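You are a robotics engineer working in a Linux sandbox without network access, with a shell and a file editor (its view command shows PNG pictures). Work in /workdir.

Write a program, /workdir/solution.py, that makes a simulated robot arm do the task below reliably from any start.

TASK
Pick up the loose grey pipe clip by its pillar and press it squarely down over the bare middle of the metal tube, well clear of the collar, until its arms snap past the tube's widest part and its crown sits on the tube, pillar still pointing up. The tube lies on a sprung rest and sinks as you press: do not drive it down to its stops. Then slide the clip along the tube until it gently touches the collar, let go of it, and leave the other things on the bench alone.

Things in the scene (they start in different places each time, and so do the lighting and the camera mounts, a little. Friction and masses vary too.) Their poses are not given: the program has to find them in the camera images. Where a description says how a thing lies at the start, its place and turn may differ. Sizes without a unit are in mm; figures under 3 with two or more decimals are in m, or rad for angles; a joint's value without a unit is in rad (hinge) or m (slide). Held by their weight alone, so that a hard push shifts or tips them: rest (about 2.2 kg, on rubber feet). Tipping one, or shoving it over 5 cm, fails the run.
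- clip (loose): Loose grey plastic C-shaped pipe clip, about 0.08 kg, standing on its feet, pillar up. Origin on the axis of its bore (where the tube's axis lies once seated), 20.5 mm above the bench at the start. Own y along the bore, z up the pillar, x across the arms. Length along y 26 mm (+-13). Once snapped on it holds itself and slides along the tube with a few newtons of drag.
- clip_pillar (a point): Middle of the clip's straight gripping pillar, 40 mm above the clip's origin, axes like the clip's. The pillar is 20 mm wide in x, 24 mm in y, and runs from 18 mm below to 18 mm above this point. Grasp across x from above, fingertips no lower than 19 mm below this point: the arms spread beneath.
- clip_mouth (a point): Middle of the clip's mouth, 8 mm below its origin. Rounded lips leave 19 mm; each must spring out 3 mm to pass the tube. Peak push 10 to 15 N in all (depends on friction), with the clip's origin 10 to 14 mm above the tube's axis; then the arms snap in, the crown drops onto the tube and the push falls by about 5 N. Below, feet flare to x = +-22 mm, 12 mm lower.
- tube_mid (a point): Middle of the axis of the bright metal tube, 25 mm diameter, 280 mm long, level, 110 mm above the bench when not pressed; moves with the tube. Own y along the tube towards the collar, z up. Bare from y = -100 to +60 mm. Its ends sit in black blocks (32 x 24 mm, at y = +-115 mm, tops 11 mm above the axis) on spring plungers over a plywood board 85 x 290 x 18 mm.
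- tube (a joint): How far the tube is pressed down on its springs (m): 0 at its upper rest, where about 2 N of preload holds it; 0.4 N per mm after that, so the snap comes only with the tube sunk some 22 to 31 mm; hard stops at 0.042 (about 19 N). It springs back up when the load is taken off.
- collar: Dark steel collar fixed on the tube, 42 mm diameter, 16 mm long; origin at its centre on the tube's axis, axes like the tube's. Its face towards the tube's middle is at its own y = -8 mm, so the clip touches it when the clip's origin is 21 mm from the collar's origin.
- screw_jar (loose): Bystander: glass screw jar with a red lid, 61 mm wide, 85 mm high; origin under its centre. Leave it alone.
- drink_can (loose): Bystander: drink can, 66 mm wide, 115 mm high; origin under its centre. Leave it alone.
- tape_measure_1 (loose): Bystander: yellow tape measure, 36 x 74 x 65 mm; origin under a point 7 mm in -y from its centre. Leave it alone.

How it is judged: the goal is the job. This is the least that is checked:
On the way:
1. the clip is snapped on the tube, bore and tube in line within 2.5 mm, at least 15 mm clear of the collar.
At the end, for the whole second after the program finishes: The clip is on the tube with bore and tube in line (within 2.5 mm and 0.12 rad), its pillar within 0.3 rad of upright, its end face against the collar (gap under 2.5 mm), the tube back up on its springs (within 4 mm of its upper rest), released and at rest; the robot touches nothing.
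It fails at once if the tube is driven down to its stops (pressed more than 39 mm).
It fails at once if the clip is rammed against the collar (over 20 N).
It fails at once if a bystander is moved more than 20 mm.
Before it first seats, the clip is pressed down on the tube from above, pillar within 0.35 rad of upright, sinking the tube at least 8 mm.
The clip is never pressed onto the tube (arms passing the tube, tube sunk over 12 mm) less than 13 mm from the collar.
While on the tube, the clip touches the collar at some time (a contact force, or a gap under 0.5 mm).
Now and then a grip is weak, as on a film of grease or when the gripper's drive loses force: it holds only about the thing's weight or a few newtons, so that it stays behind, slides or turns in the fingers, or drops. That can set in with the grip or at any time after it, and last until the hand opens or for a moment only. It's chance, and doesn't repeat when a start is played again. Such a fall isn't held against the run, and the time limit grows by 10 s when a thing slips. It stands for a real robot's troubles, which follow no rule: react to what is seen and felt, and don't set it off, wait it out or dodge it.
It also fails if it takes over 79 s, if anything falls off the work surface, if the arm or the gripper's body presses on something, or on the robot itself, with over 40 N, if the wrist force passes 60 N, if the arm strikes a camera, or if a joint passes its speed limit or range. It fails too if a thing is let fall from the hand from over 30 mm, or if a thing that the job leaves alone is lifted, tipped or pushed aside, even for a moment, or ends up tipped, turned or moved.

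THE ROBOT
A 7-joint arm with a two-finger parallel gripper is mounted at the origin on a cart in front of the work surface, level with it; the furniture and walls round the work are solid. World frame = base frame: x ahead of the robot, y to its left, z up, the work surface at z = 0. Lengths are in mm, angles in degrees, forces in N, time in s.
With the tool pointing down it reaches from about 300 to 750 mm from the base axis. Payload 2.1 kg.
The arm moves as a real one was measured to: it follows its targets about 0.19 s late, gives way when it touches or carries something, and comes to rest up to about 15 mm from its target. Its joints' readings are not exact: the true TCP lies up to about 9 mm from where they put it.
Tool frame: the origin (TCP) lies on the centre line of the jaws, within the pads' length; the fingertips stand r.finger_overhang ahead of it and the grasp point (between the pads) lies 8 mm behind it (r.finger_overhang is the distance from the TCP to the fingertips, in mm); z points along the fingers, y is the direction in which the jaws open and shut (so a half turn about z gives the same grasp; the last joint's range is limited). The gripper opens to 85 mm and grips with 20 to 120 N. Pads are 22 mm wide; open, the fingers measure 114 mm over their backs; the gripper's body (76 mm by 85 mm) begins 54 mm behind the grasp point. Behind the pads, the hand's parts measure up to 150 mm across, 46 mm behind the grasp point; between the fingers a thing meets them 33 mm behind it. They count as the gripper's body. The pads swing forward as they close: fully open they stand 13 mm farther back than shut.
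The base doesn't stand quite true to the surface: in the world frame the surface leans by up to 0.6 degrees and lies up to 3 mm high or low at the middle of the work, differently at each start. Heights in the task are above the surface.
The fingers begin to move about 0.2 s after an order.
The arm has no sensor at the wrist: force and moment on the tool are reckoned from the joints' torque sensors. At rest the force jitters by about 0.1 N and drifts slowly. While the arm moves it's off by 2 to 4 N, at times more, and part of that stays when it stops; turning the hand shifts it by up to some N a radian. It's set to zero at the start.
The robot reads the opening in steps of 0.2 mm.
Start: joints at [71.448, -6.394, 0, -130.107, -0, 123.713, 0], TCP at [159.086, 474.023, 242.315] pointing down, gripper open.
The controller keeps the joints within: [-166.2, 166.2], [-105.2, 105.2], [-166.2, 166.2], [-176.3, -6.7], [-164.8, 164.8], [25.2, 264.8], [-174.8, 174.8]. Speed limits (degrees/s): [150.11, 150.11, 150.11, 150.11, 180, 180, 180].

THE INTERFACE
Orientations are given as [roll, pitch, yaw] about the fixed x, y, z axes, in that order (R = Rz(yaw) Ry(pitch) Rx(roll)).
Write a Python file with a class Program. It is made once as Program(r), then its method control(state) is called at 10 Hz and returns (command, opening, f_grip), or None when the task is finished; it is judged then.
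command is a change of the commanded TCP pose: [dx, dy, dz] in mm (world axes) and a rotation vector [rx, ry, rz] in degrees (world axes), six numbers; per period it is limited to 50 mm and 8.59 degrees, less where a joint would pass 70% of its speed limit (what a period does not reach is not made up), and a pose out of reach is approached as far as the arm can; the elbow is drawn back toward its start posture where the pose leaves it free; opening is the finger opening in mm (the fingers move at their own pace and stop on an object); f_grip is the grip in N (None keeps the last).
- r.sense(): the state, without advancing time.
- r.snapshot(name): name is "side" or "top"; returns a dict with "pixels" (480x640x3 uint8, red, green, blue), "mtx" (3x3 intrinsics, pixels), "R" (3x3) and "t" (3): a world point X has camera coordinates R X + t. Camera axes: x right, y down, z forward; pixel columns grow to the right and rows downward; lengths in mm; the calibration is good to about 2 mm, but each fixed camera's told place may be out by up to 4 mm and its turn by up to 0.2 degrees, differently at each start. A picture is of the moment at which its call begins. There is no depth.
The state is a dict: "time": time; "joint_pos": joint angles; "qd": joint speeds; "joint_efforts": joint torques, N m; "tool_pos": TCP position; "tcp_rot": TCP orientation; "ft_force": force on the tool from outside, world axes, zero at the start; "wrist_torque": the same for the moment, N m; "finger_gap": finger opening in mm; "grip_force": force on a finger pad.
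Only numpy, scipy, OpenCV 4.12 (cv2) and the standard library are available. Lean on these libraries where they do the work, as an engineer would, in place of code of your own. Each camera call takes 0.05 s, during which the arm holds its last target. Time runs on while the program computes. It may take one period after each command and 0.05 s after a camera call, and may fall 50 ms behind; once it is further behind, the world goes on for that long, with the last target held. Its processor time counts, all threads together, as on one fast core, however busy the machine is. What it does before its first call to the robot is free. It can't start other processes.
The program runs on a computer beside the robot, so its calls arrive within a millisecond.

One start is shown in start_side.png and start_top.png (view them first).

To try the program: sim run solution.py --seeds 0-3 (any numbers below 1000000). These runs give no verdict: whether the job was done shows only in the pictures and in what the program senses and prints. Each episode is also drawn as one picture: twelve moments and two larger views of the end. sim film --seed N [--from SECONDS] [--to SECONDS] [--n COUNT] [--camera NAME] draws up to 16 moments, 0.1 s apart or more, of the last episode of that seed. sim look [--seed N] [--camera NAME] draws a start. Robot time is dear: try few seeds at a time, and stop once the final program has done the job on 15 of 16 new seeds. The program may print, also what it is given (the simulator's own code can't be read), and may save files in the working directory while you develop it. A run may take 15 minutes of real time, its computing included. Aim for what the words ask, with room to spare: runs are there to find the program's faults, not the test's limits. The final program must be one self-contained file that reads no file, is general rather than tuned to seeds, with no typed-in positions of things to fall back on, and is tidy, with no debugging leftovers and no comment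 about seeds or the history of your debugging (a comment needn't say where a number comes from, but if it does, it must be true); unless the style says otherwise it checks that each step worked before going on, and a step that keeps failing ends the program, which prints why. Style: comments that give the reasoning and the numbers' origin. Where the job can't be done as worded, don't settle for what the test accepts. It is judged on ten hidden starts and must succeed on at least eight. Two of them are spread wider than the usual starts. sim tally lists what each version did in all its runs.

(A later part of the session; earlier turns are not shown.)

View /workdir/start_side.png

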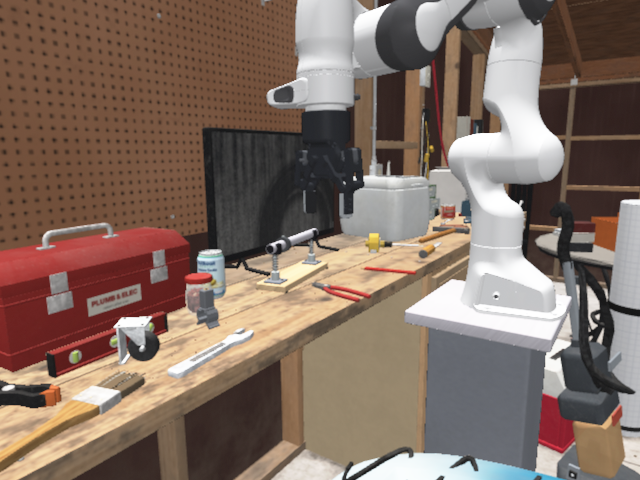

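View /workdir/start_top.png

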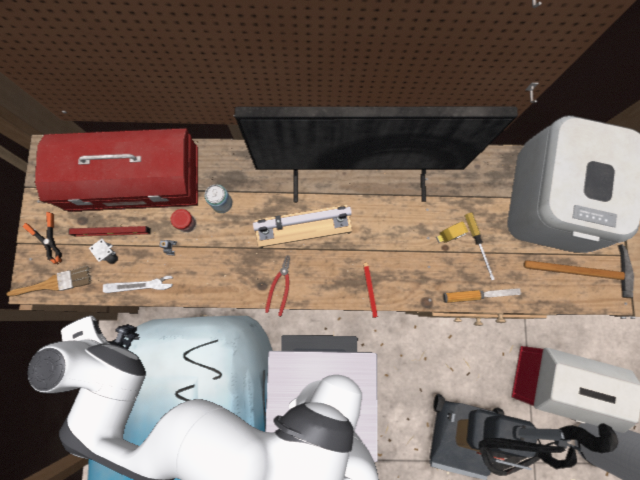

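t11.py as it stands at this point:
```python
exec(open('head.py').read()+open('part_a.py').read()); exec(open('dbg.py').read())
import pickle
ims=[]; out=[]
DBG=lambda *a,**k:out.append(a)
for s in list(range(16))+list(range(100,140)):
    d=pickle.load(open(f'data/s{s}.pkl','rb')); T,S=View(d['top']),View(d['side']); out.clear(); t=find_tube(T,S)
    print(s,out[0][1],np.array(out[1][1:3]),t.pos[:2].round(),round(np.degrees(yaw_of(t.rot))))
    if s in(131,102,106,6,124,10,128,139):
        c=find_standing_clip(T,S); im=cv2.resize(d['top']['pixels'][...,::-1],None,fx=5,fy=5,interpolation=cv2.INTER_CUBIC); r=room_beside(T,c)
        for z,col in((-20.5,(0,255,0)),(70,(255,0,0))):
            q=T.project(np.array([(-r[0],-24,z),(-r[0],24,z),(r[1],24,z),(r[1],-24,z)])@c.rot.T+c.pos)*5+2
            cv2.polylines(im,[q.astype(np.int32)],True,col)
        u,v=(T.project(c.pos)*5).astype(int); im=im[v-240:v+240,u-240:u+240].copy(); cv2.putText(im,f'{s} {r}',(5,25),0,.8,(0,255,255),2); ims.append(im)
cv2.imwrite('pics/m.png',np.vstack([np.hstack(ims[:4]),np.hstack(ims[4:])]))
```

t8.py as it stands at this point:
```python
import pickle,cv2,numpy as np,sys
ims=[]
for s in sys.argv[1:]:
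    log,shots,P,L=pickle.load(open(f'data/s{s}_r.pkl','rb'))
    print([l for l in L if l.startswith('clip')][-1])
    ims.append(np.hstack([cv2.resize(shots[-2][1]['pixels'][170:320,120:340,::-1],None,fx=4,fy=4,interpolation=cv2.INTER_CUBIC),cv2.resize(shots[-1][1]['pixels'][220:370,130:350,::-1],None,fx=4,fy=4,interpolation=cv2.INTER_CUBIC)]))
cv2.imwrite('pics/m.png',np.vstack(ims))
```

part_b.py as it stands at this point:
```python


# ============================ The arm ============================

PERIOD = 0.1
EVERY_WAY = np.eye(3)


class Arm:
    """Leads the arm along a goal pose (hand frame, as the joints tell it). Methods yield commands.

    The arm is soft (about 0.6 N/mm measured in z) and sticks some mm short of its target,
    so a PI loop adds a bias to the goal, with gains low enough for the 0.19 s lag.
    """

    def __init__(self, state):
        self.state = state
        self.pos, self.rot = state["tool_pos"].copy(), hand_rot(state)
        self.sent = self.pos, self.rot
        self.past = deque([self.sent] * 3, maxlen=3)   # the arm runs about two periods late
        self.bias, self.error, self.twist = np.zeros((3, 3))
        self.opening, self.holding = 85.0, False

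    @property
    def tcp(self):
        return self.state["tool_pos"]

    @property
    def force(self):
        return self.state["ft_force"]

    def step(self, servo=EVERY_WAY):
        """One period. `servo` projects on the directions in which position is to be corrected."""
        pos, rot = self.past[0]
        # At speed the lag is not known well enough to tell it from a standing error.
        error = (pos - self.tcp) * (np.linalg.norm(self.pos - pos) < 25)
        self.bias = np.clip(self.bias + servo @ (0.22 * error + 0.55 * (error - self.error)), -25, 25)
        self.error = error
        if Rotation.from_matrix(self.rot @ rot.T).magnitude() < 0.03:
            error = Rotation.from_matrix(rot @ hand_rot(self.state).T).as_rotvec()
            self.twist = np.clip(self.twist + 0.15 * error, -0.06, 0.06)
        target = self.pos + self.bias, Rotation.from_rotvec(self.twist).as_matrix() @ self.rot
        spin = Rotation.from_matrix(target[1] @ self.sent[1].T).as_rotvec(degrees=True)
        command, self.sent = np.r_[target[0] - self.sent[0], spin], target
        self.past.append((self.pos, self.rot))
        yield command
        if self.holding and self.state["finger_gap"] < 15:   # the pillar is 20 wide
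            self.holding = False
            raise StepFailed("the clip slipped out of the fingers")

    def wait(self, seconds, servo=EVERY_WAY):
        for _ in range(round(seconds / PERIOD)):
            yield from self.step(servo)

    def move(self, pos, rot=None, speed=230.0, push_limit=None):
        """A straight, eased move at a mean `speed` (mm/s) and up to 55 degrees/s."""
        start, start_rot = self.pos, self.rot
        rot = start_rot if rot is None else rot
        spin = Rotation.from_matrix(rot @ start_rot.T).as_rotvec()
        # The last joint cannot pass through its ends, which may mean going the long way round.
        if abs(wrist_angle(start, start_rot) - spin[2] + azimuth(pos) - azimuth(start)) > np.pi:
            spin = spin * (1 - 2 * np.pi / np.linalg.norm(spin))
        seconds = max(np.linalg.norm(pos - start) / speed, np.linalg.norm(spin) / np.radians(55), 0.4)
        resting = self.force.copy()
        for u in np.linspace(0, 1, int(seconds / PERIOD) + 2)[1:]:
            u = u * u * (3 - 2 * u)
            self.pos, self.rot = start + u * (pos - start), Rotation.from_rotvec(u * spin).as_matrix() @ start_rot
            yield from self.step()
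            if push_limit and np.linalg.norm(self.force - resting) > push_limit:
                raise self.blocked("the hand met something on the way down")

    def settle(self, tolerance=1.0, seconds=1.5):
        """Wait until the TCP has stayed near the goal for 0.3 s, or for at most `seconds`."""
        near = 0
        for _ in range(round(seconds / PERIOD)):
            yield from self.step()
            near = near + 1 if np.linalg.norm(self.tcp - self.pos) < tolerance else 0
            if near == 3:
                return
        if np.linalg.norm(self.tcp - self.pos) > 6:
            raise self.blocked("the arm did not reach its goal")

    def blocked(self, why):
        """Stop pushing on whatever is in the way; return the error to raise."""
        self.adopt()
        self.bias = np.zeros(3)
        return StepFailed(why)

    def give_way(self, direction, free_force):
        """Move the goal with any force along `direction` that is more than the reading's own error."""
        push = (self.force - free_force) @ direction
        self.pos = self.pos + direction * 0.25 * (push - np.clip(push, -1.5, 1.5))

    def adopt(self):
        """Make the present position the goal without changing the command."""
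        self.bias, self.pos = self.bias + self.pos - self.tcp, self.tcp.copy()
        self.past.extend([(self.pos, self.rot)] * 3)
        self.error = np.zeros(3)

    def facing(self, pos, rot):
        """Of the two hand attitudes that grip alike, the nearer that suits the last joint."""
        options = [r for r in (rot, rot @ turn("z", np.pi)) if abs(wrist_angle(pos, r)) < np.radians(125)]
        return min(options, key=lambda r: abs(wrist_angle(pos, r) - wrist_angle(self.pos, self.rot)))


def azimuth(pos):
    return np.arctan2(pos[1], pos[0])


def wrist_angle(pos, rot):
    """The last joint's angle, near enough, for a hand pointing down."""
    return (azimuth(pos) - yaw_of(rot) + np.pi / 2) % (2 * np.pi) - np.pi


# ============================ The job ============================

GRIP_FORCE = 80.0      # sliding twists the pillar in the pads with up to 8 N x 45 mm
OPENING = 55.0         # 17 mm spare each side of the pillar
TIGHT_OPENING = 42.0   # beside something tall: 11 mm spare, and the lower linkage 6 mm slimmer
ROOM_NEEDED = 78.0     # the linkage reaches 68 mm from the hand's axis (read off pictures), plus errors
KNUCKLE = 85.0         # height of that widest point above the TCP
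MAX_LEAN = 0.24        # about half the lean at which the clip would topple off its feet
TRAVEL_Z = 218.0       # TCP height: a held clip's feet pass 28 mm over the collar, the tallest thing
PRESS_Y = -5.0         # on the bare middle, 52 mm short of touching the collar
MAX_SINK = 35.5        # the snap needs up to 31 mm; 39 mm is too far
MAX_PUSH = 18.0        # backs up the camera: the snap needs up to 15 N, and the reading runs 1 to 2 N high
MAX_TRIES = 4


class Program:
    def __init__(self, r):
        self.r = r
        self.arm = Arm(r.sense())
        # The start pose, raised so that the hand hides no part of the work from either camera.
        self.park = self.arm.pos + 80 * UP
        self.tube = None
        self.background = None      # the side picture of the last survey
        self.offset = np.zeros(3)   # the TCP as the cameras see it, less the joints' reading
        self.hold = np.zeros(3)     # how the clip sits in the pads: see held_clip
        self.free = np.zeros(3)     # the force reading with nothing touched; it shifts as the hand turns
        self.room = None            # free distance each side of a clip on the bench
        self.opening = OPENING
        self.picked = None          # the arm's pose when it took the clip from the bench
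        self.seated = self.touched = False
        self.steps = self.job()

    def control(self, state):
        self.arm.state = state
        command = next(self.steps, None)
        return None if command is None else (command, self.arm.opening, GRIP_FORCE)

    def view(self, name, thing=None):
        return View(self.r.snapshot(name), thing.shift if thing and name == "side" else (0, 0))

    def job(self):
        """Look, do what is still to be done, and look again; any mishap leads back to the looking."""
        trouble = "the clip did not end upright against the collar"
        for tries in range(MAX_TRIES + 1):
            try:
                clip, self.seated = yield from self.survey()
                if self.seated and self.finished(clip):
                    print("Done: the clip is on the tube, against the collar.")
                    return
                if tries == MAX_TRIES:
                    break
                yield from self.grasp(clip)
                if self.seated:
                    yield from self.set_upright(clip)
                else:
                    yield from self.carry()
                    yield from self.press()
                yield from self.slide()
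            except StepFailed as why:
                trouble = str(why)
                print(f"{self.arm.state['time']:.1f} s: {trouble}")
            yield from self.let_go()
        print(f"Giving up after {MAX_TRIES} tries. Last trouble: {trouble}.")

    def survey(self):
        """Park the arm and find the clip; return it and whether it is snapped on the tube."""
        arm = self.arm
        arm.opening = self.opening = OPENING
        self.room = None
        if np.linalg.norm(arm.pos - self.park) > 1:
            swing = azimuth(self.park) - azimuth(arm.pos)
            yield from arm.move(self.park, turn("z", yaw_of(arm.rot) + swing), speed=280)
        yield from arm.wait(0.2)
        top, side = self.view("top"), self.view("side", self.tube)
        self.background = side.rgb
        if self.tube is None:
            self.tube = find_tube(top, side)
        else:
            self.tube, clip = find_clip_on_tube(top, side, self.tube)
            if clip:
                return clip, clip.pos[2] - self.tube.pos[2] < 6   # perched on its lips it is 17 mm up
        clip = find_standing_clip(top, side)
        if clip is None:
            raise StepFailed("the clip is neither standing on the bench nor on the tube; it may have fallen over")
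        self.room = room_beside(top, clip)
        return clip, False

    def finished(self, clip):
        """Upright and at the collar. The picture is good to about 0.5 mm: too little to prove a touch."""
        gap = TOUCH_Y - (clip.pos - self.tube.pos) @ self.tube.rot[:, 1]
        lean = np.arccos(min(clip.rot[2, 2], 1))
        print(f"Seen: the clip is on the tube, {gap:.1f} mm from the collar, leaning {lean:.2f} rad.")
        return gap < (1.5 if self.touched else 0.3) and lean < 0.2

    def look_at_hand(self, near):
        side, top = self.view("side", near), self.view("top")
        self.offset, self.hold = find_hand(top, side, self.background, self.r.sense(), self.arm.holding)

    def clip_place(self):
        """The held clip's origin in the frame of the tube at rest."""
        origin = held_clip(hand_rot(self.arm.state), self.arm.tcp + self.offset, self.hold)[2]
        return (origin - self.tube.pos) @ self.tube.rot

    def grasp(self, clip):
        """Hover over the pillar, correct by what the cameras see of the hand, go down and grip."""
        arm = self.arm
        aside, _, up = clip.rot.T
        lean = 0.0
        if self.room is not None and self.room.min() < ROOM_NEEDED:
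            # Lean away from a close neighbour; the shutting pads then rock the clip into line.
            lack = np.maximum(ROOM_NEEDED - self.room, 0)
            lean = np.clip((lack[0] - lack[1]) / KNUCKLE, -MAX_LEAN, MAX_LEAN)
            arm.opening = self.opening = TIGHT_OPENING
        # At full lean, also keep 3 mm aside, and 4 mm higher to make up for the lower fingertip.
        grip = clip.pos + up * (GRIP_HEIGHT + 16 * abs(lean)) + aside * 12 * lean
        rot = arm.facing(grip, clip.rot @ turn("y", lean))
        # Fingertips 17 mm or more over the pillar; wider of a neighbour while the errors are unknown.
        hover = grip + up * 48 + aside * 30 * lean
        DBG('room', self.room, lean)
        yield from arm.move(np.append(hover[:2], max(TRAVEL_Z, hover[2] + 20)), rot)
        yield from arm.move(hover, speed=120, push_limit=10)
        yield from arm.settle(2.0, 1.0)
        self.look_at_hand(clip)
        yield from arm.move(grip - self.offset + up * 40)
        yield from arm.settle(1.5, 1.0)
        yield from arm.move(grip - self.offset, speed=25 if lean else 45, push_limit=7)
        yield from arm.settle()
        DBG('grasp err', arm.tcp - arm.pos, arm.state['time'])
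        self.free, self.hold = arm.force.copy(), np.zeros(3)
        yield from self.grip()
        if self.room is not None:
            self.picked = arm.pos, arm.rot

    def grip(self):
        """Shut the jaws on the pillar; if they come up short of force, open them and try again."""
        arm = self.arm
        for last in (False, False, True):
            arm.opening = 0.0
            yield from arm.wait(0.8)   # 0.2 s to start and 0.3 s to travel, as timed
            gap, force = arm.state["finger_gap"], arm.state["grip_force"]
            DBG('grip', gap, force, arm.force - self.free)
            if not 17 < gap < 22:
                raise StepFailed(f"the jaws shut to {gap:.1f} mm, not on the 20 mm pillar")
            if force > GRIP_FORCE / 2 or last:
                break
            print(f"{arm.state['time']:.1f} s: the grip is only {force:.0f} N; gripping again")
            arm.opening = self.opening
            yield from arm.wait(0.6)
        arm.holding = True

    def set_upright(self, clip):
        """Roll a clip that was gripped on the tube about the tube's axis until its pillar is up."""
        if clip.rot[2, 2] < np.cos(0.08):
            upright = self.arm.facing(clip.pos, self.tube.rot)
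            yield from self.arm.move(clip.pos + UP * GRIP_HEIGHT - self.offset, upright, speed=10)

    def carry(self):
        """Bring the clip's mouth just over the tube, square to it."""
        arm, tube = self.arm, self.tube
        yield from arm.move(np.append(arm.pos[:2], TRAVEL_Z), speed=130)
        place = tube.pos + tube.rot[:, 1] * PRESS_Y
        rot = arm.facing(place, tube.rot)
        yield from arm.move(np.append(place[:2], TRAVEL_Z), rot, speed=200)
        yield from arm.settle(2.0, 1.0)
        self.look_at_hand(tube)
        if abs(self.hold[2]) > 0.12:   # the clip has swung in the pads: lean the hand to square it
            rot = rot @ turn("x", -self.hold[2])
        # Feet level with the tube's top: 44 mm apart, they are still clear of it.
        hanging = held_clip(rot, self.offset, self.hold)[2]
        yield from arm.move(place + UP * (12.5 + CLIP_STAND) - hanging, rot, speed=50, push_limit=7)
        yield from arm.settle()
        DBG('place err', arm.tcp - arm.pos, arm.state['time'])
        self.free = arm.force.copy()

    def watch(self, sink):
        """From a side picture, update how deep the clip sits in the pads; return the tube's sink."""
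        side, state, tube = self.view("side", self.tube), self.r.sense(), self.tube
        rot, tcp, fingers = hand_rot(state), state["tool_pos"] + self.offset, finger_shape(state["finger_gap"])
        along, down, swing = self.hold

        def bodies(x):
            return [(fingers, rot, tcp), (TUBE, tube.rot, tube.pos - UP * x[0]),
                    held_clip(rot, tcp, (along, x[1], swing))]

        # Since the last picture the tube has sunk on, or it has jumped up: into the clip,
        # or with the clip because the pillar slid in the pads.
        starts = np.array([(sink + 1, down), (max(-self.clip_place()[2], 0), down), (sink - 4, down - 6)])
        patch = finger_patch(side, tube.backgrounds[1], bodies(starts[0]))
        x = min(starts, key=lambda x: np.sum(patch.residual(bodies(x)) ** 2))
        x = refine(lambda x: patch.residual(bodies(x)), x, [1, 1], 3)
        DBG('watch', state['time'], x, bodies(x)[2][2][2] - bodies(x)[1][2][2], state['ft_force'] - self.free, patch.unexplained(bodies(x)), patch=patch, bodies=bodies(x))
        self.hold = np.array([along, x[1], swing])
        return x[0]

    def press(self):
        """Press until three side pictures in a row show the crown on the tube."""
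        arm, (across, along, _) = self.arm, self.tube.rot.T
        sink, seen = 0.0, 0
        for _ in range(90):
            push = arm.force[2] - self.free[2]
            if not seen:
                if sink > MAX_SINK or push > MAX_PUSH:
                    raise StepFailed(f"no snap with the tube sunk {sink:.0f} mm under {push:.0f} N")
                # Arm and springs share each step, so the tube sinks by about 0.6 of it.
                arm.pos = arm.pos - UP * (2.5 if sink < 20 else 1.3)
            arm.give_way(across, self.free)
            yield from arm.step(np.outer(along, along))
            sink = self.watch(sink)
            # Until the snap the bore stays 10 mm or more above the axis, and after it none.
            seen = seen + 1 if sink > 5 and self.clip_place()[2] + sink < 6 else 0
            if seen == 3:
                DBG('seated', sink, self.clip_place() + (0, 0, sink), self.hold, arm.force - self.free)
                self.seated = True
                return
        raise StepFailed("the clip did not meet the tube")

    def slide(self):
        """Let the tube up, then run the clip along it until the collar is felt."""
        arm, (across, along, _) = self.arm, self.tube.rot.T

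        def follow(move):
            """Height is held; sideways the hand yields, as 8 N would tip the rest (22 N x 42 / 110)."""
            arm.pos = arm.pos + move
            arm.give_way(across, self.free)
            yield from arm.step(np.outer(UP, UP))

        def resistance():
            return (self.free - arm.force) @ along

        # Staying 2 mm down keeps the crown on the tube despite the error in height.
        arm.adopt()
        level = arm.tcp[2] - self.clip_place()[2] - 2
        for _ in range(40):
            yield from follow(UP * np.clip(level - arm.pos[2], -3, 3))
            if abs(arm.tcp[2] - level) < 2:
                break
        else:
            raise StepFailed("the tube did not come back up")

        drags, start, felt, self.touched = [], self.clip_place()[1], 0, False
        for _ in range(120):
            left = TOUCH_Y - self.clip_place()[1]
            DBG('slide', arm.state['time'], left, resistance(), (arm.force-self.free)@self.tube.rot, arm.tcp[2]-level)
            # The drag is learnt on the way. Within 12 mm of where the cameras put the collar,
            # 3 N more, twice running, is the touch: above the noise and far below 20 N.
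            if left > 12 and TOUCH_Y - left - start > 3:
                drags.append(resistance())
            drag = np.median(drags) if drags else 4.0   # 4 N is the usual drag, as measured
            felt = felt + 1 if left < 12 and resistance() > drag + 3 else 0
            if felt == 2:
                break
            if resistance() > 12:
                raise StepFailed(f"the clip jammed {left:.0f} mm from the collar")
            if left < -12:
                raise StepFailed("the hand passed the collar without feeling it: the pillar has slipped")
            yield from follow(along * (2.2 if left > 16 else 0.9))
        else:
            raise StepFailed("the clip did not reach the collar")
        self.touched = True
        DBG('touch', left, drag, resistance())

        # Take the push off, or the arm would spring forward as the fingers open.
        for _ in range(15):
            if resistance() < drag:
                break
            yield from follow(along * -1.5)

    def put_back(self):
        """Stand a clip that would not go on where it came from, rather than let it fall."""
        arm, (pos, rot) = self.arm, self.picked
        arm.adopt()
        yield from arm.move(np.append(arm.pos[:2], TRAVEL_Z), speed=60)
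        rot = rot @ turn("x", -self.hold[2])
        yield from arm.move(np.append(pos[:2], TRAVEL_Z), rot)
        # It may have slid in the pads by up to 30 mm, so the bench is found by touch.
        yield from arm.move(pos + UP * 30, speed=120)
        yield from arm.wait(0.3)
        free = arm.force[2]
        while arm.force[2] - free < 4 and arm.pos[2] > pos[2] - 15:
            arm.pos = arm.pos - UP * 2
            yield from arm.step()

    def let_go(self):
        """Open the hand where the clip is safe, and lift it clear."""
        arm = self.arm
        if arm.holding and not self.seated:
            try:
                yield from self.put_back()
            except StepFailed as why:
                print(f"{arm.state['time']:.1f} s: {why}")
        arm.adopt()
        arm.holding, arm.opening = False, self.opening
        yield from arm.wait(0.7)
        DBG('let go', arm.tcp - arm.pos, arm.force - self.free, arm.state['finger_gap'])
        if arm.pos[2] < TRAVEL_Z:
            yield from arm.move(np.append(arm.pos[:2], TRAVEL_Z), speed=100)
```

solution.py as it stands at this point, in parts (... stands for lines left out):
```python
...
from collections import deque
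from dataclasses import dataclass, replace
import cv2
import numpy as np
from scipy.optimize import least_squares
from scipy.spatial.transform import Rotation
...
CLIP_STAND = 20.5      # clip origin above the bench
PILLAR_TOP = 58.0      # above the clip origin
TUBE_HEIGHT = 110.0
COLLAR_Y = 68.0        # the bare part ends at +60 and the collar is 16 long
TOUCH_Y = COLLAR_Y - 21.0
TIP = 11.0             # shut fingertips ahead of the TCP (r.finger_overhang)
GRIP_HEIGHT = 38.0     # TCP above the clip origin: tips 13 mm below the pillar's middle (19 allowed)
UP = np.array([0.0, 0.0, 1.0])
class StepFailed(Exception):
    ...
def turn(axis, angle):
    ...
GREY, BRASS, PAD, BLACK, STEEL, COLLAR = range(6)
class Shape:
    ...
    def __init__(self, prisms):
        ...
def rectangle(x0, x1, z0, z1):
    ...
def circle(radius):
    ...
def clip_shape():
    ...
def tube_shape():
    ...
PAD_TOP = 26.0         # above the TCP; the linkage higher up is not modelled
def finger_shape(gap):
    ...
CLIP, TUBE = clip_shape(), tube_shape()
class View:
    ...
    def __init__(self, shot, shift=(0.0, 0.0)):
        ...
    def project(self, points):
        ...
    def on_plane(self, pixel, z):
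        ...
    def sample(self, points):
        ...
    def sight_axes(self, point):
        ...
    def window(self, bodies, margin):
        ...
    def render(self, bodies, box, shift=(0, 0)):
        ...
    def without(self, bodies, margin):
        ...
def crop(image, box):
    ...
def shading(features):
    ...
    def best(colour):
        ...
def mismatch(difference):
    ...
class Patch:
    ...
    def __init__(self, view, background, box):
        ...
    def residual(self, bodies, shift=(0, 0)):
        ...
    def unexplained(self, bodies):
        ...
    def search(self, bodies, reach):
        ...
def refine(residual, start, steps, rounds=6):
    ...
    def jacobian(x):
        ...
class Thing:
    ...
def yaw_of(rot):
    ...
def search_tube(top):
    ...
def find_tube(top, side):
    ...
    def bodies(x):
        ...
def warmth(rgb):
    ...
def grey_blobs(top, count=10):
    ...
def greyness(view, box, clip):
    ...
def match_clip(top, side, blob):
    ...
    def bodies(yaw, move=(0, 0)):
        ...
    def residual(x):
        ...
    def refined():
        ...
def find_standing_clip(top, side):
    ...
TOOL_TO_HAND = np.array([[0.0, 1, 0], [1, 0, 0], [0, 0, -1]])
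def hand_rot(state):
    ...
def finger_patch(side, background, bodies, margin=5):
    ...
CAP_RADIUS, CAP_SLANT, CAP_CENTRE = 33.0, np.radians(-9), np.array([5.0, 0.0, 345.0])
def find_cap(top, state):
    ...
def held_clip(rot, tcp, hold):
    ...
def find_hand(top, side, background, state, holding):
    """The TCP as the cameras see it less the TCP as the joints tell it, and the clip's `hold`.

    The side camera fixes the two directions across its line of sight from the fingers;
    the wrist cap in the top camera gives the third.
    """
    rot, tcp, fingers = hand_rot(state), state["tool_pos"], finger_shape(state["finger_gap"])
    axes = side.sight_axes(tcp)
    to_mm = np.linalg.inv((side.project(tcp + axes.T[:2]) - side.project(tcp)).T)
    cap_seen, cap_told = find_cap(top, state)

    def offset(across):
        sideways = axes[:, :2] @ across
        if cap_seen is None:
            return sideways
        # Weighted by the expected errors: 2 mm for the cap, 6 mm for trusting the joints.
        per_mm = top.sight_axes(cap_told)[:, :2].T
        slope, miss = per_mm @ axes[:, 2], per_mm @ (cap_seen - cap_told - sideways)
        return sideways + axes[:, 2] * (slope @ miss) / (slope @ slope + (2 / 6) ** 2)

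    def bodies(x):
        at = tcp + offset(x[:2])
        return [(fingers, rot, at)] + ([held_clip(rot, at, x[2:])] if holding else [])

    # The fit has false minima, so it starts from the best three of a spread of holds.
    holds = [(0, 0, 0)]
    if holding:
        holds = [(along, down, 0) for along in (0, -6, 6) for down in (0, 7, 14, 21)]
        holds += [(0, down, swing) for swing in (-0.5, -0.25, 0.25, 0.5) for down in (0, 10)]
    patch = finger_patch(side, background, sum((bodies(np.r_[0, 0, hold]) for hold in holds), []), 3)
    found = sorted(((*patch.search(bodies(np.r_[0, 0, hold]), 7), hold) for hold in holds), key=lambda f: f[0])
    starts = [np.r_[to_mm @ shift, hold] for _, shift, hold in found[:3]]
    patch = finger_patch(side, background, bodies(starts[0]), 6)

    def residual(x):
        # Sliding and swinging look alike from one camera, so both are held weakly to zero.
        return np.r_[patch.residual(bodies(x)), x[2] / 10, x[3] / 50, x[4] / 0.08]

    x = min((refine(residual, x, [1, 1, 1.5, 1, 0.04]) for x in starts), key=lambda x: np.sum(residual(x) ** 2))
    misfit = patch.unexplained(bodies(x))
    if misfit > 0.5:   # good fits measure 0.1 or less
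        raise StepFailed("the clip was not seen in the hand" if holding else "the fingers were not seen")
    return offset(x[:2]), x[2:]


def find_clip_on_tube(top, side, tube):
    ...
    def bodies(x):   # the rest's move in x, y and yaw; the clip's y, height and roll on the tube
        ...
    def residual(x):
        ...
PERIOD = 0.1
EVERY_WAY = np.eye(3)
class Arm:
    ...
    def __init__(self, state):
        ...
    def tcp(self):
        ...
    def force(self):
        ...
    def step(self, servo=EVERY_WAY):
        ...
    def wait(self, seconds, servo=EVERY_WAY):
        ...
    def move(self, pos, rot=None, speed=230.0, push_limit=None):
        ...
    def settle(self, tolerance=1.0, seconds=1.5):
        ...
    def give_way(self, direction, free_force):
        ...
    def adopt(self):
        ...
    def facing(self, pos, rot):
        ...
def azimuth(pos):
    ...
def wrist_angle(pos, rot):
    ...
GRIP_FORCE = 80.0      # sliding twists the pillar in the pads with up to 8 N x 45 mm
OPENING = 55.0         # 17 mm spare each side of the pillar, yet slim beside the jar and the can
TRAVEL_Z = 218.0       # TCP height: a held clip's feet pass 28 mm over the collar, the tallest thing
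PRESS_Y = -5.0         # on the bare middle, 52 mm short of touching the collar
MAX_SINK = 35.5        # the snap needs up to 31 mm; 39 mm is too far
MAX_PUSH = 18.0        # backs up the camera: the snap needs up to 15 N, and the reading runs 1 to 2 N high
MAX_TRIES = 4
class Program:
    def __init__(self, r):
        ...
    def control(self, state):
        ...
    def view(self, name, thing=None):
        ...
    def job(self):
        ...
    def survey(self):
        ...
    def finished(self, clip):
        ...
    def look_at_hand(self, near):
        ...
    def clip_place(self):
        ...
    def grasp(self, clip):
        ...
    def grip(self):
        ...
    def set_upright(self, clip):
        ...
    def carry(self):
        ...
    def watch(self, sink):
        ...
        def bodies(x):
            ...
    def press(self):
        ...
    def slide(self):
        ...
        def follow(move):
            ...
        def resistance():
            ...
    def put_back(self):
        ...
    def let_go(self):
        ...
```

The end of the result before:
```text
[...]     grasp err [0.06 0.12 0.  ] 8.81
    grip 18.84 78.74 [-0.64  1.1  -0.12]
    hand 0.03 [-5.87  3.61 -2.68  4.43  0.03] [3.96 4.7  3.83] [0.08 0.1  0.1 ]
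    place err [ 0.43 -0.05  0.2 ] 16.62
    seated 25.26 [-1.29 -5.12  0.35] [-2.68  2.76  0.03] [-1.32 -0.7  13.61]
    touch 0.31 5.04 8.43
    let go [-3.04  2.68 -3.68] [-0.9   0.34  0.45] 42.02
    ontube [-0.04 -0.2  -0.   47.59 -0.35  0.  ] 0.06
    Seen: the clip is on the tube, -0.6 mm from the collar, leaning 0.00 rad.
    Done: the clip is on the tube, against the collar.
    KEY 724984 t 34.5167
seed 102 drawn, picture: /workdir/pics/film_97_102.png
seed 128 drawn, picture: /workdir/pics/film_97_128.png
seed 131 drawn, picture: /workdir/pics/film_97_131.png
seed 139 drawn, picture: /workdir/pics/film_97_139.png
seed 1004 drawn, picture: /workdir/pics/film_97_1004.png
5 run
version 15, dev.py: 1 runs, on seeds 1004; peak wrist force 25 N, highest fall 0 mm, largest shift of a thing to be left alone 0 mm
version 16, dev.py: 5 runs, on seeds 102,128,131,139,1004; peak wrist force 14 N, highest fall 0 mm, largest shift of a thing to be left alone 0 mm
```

```bash
cd /workdir; python3 - <<'E'
import pickle,numpy as np
for s in(1004,131,102,139):
    log=pickle.load(open(f'data/s{s}_r.pkl','rb'))[0]
    F=np.array([l['ft_force'] for l in log if 4.5<l['time']<11.5]); print(s,'largest force change in grasp and lift',np.linalg.norm(F-np.median(F,0),axis=1).max().round(1))
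s=open('part_b.py').read()
s=s.replace("arm.holding, arm.opening = False, self.opening","arm.holding, arm.opening = False, (OPENING if self.seated else self.opening)")
open('part_b.py','w').write(s)
s=open('part_a.py').read().replace("good fits measure 0.1 or less","good fits measure up to about 0.1"); open('part_a.py','w').write(s)
t=''.join(open(f).read() for f in('head.py','part_a.py','part_b.py'))
open('solution.py','w').write(''.join(l for l in t.splitlines(True) if not l.lstrip().startswith('DBG(')))
E
OMP_NUM_THREADS=1 python3 t11.py | awk '{print $2,$3,$4}' | tr -d '[' | sort -n | tail -3; sed -n '/^# =* The job/,$p' solution.py; sim run solution.py --seeds 2000-2007 | grep -v -e printed -e drawn
```

```text
1004 largest force change in grasp and lift 4.2
131 largest force change in grasp and lift 3.0
102 largest force change in grasp and lift 8.4
139 largest force change in grasp and lift 4.6
0.24 0.42 0.47
0.26 0.38 0.47
0.43 0.59 0.53
# ============================ The job ============================

GRIP_FORCE = 80.0      # sliding twists the pillar in the pads with up to 8 N x 45 mm
OPENING = 55.0         # 17 mm spare each side of the pillar
TIGHT_OPENING = 42.0   # beside something tall: 11 mm spare, and the lower linkage 6 mm slimmer
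ROOM_NEEDED = 78.0     # the linkage reaches 68 mm from the hand's axis (read off pictures), plus errors
KNUCKLE = 85.0         # height of that widest point above the TCP
MAX_LEAN = 0.24        # about half the lean at which the clip would topple off its feet
TRAVEL_Z = 218.0       # TCP height: a held clip's feet pass 28 mm over the collar, the tallest thing
PRESS_Y = -5.0         # on the bare middle, 52 mm short of touching the collar
MAX_SINK = 35.5        # the snap needs up to 31 mm; 39 mm is too far
MAX_PUSH = 18.0        # backs up the camera: the snap needs up to 15 N, and the reading runs 1 to 2 N high
MAX_TRIES = 4


class Program:
    def __init__(self, r):
        self.r = r
        self.arm = Arm(r.sense())
        # The start pose, raised so that the hand hides no part of the work from either camera.
        self.park = self.arm.pos + 80 * UP
        self.tube = None
        self.background = None      # the side picture of the last survey
        self.offset = np.zeros(3)   # the TCP as the cameras see it, less the joints' reading
        self.hold = np.zeros(3)     # how the clip sits in the pads: see held_clip
        self.free = np.zeros(3)     # the force reading with nothing touched; it shifts as the hand turns
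        self.room = None            # free distance each side of a clip on the bench
        self.opening = OPENING
        self.picked = None          # the arm's pose when it took the clip from the bench
        self.seated = self.touched = False
        self.steps = self.job()

    def control(self, state):
        self.arm.state = state
        command = next(self.steps, None)
        return None if command is None else (command, self.arm.opening, GRIP_FORCE)

    def view(self, name, thing=None):
        return View(self.r.snapshot(name), thing.shift if thing and name == "side" else (0, 0))

    def job(self):
        """Look, do what is still to be done, and look again; any mishap leads back to the looking."""
        trouble = "the clip did not end upright against the collar"
        for tries in range(MAX_TRIES + 1):
            try:
                clip, self.seated = yield from self.survey()
                if self.seated and self.finished(clip):
                    print("Done: the clip is on the tube, against the collar.")
                    return
                if tries == MAX_TRIES:
                    break
                yield from self.grasp(clip)
                if self.seated:
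                    yield from self.set_upright(clip)
                else:
                    yield from self.carry()
                    yield from self.press()
                yield from self.slide()
            except StepFailed as why:
                trouble = str(why)
                print(f"{self.arm.state['time']:.1f} s: {trouble}")
            yield from self.let_go()
        print(f"Giving up after {MAX_TRIES} tries. Last trouble: {trouble}.")

    def survey(self):
        """Park the arm and find the clip; return it and whether it is snapped on the tube."""
        arm = self.arm
        arm.opening = self.opening = OPENING
        self.room = None
        if np.linalg.norm(arm.pos - self.park) > 1:
            swing = azimuth(self.park) - azimuth(arm.pos)
            yield from arm.move(self.park, turn("z", yaw_of(arm.rot) + swing), speed=280)
        yield from arm.wait(0.2)
        top, side = self.view("top"), self.view("side", self.tube)
        self.background = side.rgb
        if self.tube is None:
            self.tube = find_tube(top, side)
        else:
            self.tube, clip = find_clip_on_tube(top, side, self.tube)
            if clip:
                return clip, clip.pos[2] - self.tube.pos[2] < 6   # perched on its lips it is 17 mm up
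        clip = find_standing_clip(top, side)
        if clip is None:
            raise StepFailed("the clip is neither standing on the bench nor on the tube; it may have fallen over")
        self.room = room_beside(top, clip)
        return clip, False

    def finished(self, clip):
        """Upright and at the collar. The picture is good to about 0.5 mm: too little to prove a touch."""
        gap = TOUCH_Y - (clip.pos - self.tube.pos) @ self.tube.rot[:, 1]
        lean = np.arccos(min(clip.rot[2, 2], 1))
        print(f"Seen: the clip is on the tube, {gap:.1f} mm from the collar, leaning {lean:.2f} rad.")
        return gap < (1.5 if self.touched else 0.3) and lean < 0.2

    def look_at_hand(self, near):
        side, top = self.view("side", near), self.view("top")
        self.offset, self.hold = find_hand(top, side, self.background, self.r.sense(), self.arm.holding)

    def clip_place(self):
        """The held clip's origin in the frame of the tube at rest."""
        origin = held_clip(hand_rot(self.arm.state), self.arm.tcp + self.offset, self.hold)[2]
        return (origin - self.tube.pos) @ self.tube.rot

    def grasp(self, clip):
        """Hover over the pillar, correct by what the cameras see of the hand, go down and grip."""
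        arm = self.arm
        aside, _, up = clip.rot.T
        lean = 0.0
        if self.room is not None and self.room.min() < ROOM_NEEDED:
            # Lean away from a close neighbour; the shutting pads then rock the clip into line.
            lack = np.maximum(ROOM_NEEDED - self.room, 0)
            lean = np.clip((lack[0] - lack[1]) / KNUCKLE, -MAX_LEAN, MAX_LEAN)
            arm.opening = self.opening = TIGHT_OPENING
        # At full lean, also keep 3 mm aside, and 4 mm higher to make up for the lower fingertip.
        grip = clip.pos + up * (GRIP_HEIGHT + 16 * abs(lean)) + aside * 12 * lean
        rot = arm.facing(grip, clip.rot @ turn("y", lean))
        # Fingertips 17 mm or more over the pillar; wider of a neighbour while the errors are unknown.
        hover = grip + up * 48 + aside * 30 * lean
        yield from arm.move(np.append(hover[:2], max(TRAVEL_Z, hover[2] + 20)), rot)
        yield from arm.move(hover, speed=120, push_limit=10)
        yield from arm.settle(2.0, 1.0)
        self.look_at_hand(clip)
        yield from arm.move(grip - self.offset + up * 40)
        yield from arm.settle(1.5, 1.0)
        yield from arm.move(grip - self.offset, speed=25 if lean else 45, push_limit=7)
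        yield from arm.settle()
        self.free, self.hold = arm.force.copy(), np.zeros(3)
        yield from self.grip()
        if self.room is not None:
            self.picked = arm.pos, arm.rot

    def grip(self):
        """Shut the jaws on the pillar; if they come up short of force, open them and try again."""
        arm = self.arm
        for last in (False, False, True):
            arm.opening = 0.0
            yield from arm.wait(0.8)   # 0.2 s to start and 0.3 s to travel, as timed
            gap, force = arm.state["finger_gap"], arm.state["grip_force"]
            if not 17 < gap < 22:
                raise StepFailed(f"the jaws shut to {gap:.1f} mm, not on the 20 mm pillar")
            if force > GRIP_FORCE / 2 or last:
                break
            print(f"{arm.state['time']:.1f} s: the grip is only {force:.0f} N; gripping again")
            arm.opening = self.opening
            yield from arm.wait(0.6)
        arm.holding = True

    def set_upright(self, clip):
        """Roll a clip that was gripped on the tube about the tube's axis until its pillar is up."""
        if clip.rot[2, 2] < np.cos(0.08):
            upright = self.arm.facing(clip.pos, self.tube.rot)
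            yield from self.arm.move(clip.pos + UP * GRIP_HEIGHT - self.offset, upright, speed=10)

    def carry(self):
        """Bring the clip's mouth just over the tube, square to it."""
        arm, tube = self.arm, self.tube
        yield from arm.move(np.append(arm.pos[:2], TRAVEL_Z), speed=130)
        place = tube.pos + tube.rot[:, 1] * PRESS_Y
        rot = arm.facing(place, tube.rot)
        yield from arm.move(np.append(place[:2], TRAVEL_Z), rot, speed=200)
        yield from arm.settle(2.0, 1.0)
        self.look_at_hand(tube)
        if abs(self.hold[2]) > 0.12:   # the clip has swung in the pads: lean the hand to square it
            rot = rot @ turn("x", -self.hold[2])
        # Feet level with the tube's top: 44 mm apart, they are still clear of it.
        hanging = held_clip(rot, self.offset, self.hold)[2]
        yield from arm.move(place + UP * (12.5 + CLIP_STAND) - hanging, rot, speed=50, push_limit=7)
        yield from arm.settle()
        self.free = arm.force.copy()

    def watch(self, sink):
        """From a side picture, update how deep the clip sits in the pads; return the tube's sink."""
        side, state, tube = self.view("side", self.tube), self.r.sense(), self.tube
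        rot, tcp, fingers = hand_rot(state), state["tool_pos"] + self.offset, finger_shape(state["finger_gap"])
        along, down, swing = self.hold

        def bodies(x):
            return [(fingers, rot, tcp), (TUBE, tube.rot, tube.pos - UP * x[0]),
                    held_clip(rot, tcp, (along, x[1], swing))]

        # Since the last picture the tube has sunk on, or it has jumped up: into the clip,
        # or with the clip because the pillar slid in the pads.
        starts = np.array([(sink + 1, down), (max(-self.clip_place()[2], 0), down), (sink - 4, down - 6)])
        patch = finger_patch(side, tube.backgrounds[1], bodies(starts[0]))
        x = min(starts, key=lambda x: np.sum(patch.residual(bodies(x)) ** 2))
        x = refine(lambda x: patch.residual(bodies(x)), x, [1, 1], 3)
        self.hold = np.array([along, x[1], swing])
        return x[0]

    def press(self):
        """Press until three side pictures in a row show the crown on the tube."""
        arm, (across, along, _) = self.arm, self.tube.rot.T
        sink, seen = 0.0, 0
        for _ in range(90):
            push = arm.force[2] - self.free[2]
            if not seen:
                if sink > MAX_SINK or push > MAX_PUSH:
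                    raise StepFailed(f"no snap with the tube sunk {sink:.0f} mm under {push:.0f} N")
                # Arm and springs share each step, so the tube sinks by about 0.6 of it.
                arm.pos = arm.pos - UP * (2.5 if sink < 20 else 1.3)
            arm.give_way(across, self.free)
            yield from arm.step(np.outer(along, along))
            sink = self.watch(sink)
            # Until the snap the bore stays 10 mm or more above the axis, and after it none.
            seen = seen + 1 if sink > 5 and self.clip_place()[2] + sink < 6 else 0
            if seen == 3:
                self.seated = True
                return
        raise StepFailed("the clip did not meet the tube")

    def slide(self):
        """Let the tube up, then run the clip along it until the collar is felt."""
        arm, (across, along, _) = self.arm, self.tube.rot.T

        def follow(move):
            """Height is held; sideways the hand yields, as 8 N would tip the rest (22 N x 42 / 110)."""
            arm.pos = arm.pos + move
            arm.give_way(across, self.free)
            yield from arm.step(np.outer(UP, UP))

        def resistance():
            return (self.free - arm.force) @ along

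        # Staying 2 mm down keeps the crown on the tube despite the error in height.
        arm.adopt()
        level = arm.tcp[2] - self.clip_place()[2] - 2
        for _ in range(40):
            yield from follow(UP * np.clip(level - arm.pos[2], -3, 3))
            if abs(arm.tcp[2] - level) < 2:
                break
        else:
            raise StepFailed("the tube did not come back up")

        drags, start, felt, self.touched = [], self.clip_place()[1], 0, False
        for _ in range(120):
            left = TOUCH_Y - self.clip_place()[1]
            # The drag is learnt on the way. Within 12 mm of where the cameras put the collar,
            # 3 N more, twice running, is the touch: above the noise and far below 20 N.
            if left > 12 and TOUCH_Y - left - start > 3:
                drags.append(resistance())
            drag = np.median(drags) if drags else 4.0   # 4 N is the usual drag, as measured
            felt = felt + 1 if left < 12 and resistance() > drag + 3 else 0
            if felt == 2:
                break
            if resistance() > 12:
                raise StepFailed(f"the clip jammed {left:.0f} mm from the collar")
            if left < -12:
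                raise StepFailed("the hand passed the collar without feeling it: the pillar has slipped")
            yield from follow(along * (2.2 if left > 16 else 0.9))
        else:
            raise StepFailed("the clip did not reach the collar")
        self.touched = True

        # Take the push off, or the arm would spring forward as the fingers open.
        for _ in range(15):
            if resistance() < drag:
                break
            yield from follow(along * -1.5)

    def put_back(self):
        """Stand a clip that would not go on where it came from, rather than let it fall."""
        arm, (pos, rot) = self.arm, self.picked
        arm.adopt()
        yield from arm.move(np.append(arm.pos[:2], TRAVEL_Z), speed=60)
        rot = rot @ turn("x", -self.hold[2])
        yield from arm.move(np.append(pos[:2], TRAVEL_Z), rot)
        # It may have slid in the pads by up to 30 mm, so the bench is found by touch.
        yield from arm.move(pos + UP * 30, speed=120)
        yield from arm.wait(0.3)
        free = arm.force[2]
        while arm.force[2] - free < 4 and arm.pos[2] > pos[2] - 15:
            arm.pos = arm.pos - UP * 2
            yield from arm.step()

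    def let_go(self):
        """Open the hand where the clip is safe, and lift it clear."""
        arm = self.arm
        if arm.holding and not self.seated:
            try:
                yield from self.put_back()
            except StepFailed as why:
                print(f"{arm.state['time']:.1f} s: {why}")
        arm.adopt()
        arm.holding, arm.opening = False, (OPENING if self.seated else self.opening)
        yield from arm.wait(0.7)
        if arm.pos[2] < TRAVEL_Z:
            yield from arm.move(np.append(arm.pos[:2], TRAVEL_Z), speed=100)
seed 2000: ran (35.43 s, 1.33 s of it while the program computed)
  peaks (forces smoothed over 0.04 s; joint_speed as a share of its limit): {'wrist_N': 13.23, 'joint_speed': 0.26}
    9.6 s: the grip is only 10 N; gripping again
    Seen: the clip is on the tube, -0.8 mm from the collar, leaning 0.02 rad.
    Done: the clip is on the tube, against the collar.
seed 2001: ran (36.88 s, 1.23 s of it while the program computed)
  peaks (forces smoothed over 0.04 s; joint_speed as a share of its limit): {'wrist_N': 12.33, 'joint_speed': 0.31}
    Seen: the clip is on the tube, -0.7 mm from the collar, leaning 0.01 rad.
    Done: the clip is on the tube, against the collar.
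seed 2002: ran (35.31 s, 1.26 s of it while the program computed)
  peaks (forces smoothed over 0.04 s; joint_speed as a share of its limit): {'wrist_N': 12.21, 'joint_speed': 0.23}
    Seen: the clip is on the tube, 0.1 mm from the collar, leaning 0.01 rad.
    Done: the clip is on the tube, against the collar.
seed 2003: ran (36.64 s, 1.09 s of it while the program computed)
  peaks (forces smoothed over 0.04 s; joint_speed as a share of its limit): {'wrist_N': 11.31, 'joint_speed': 0.36}
    9.8 s: the grip is only 31 N; gripping again
    Seen: the clip is on the tube, -0.1 mm from the collar, leaning 0.00 rad.
    Done: the clip is on the tube, against the collar.
seed 2004: ran (34.78 s, 1.43 s of it while the program computed)
  peaks (forces smoothed over 0.04 s; joint_speed as a share of its limit): {'wrist_N': 11.35, 'joint_speed': 0.26}
    Seen: the clip is on the tube, -0.0 mm from the collar, leaning 0.01 rad.
    Done: the clip is on the tube, against the collar.
seed 2005: ran (35.96 s, 1.31 s of it while the program computed)
  peaks (forces smoothed over 0.04 s; joint_speed as a share of its limit): {'wrist_N': 12.38, 'joint_speed': 0.24}
    Seen: the clip is on the tube, -0.3 mm from the collar, leaning 0.01 rad.
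    Done: the clip is on the tube, against the collar.
seed 2006: ran (35.12 s, 1.27 s of it while the program computed)
  peaks (forces smoothed over 0.04 s; joint_speed as a share of its limit): {'wrist_N': 13.25, 'joint_speed': 0.26}
    Seen: the clip is on the tube, 0.4 mm from the collar, leaning 0.01 rad.
    Done: the clip is on the tube, against the collar.
seed 2007: ran (38.38 s, 1.18 s of it while the program computed)
  peaks (forces smoothed over 0.04 s; joint_speed as a share of its limit): {'wrist_N': 12.96, 'joint_speed': 0.3}
    10.5 s: the grip is only 12 N; gripping again
    Seen: the clip is on the tube, -0.2 mm from the collar, leaning 0.00 rad.
    Done: the clip is on the tube, against the collar.
8 run
```

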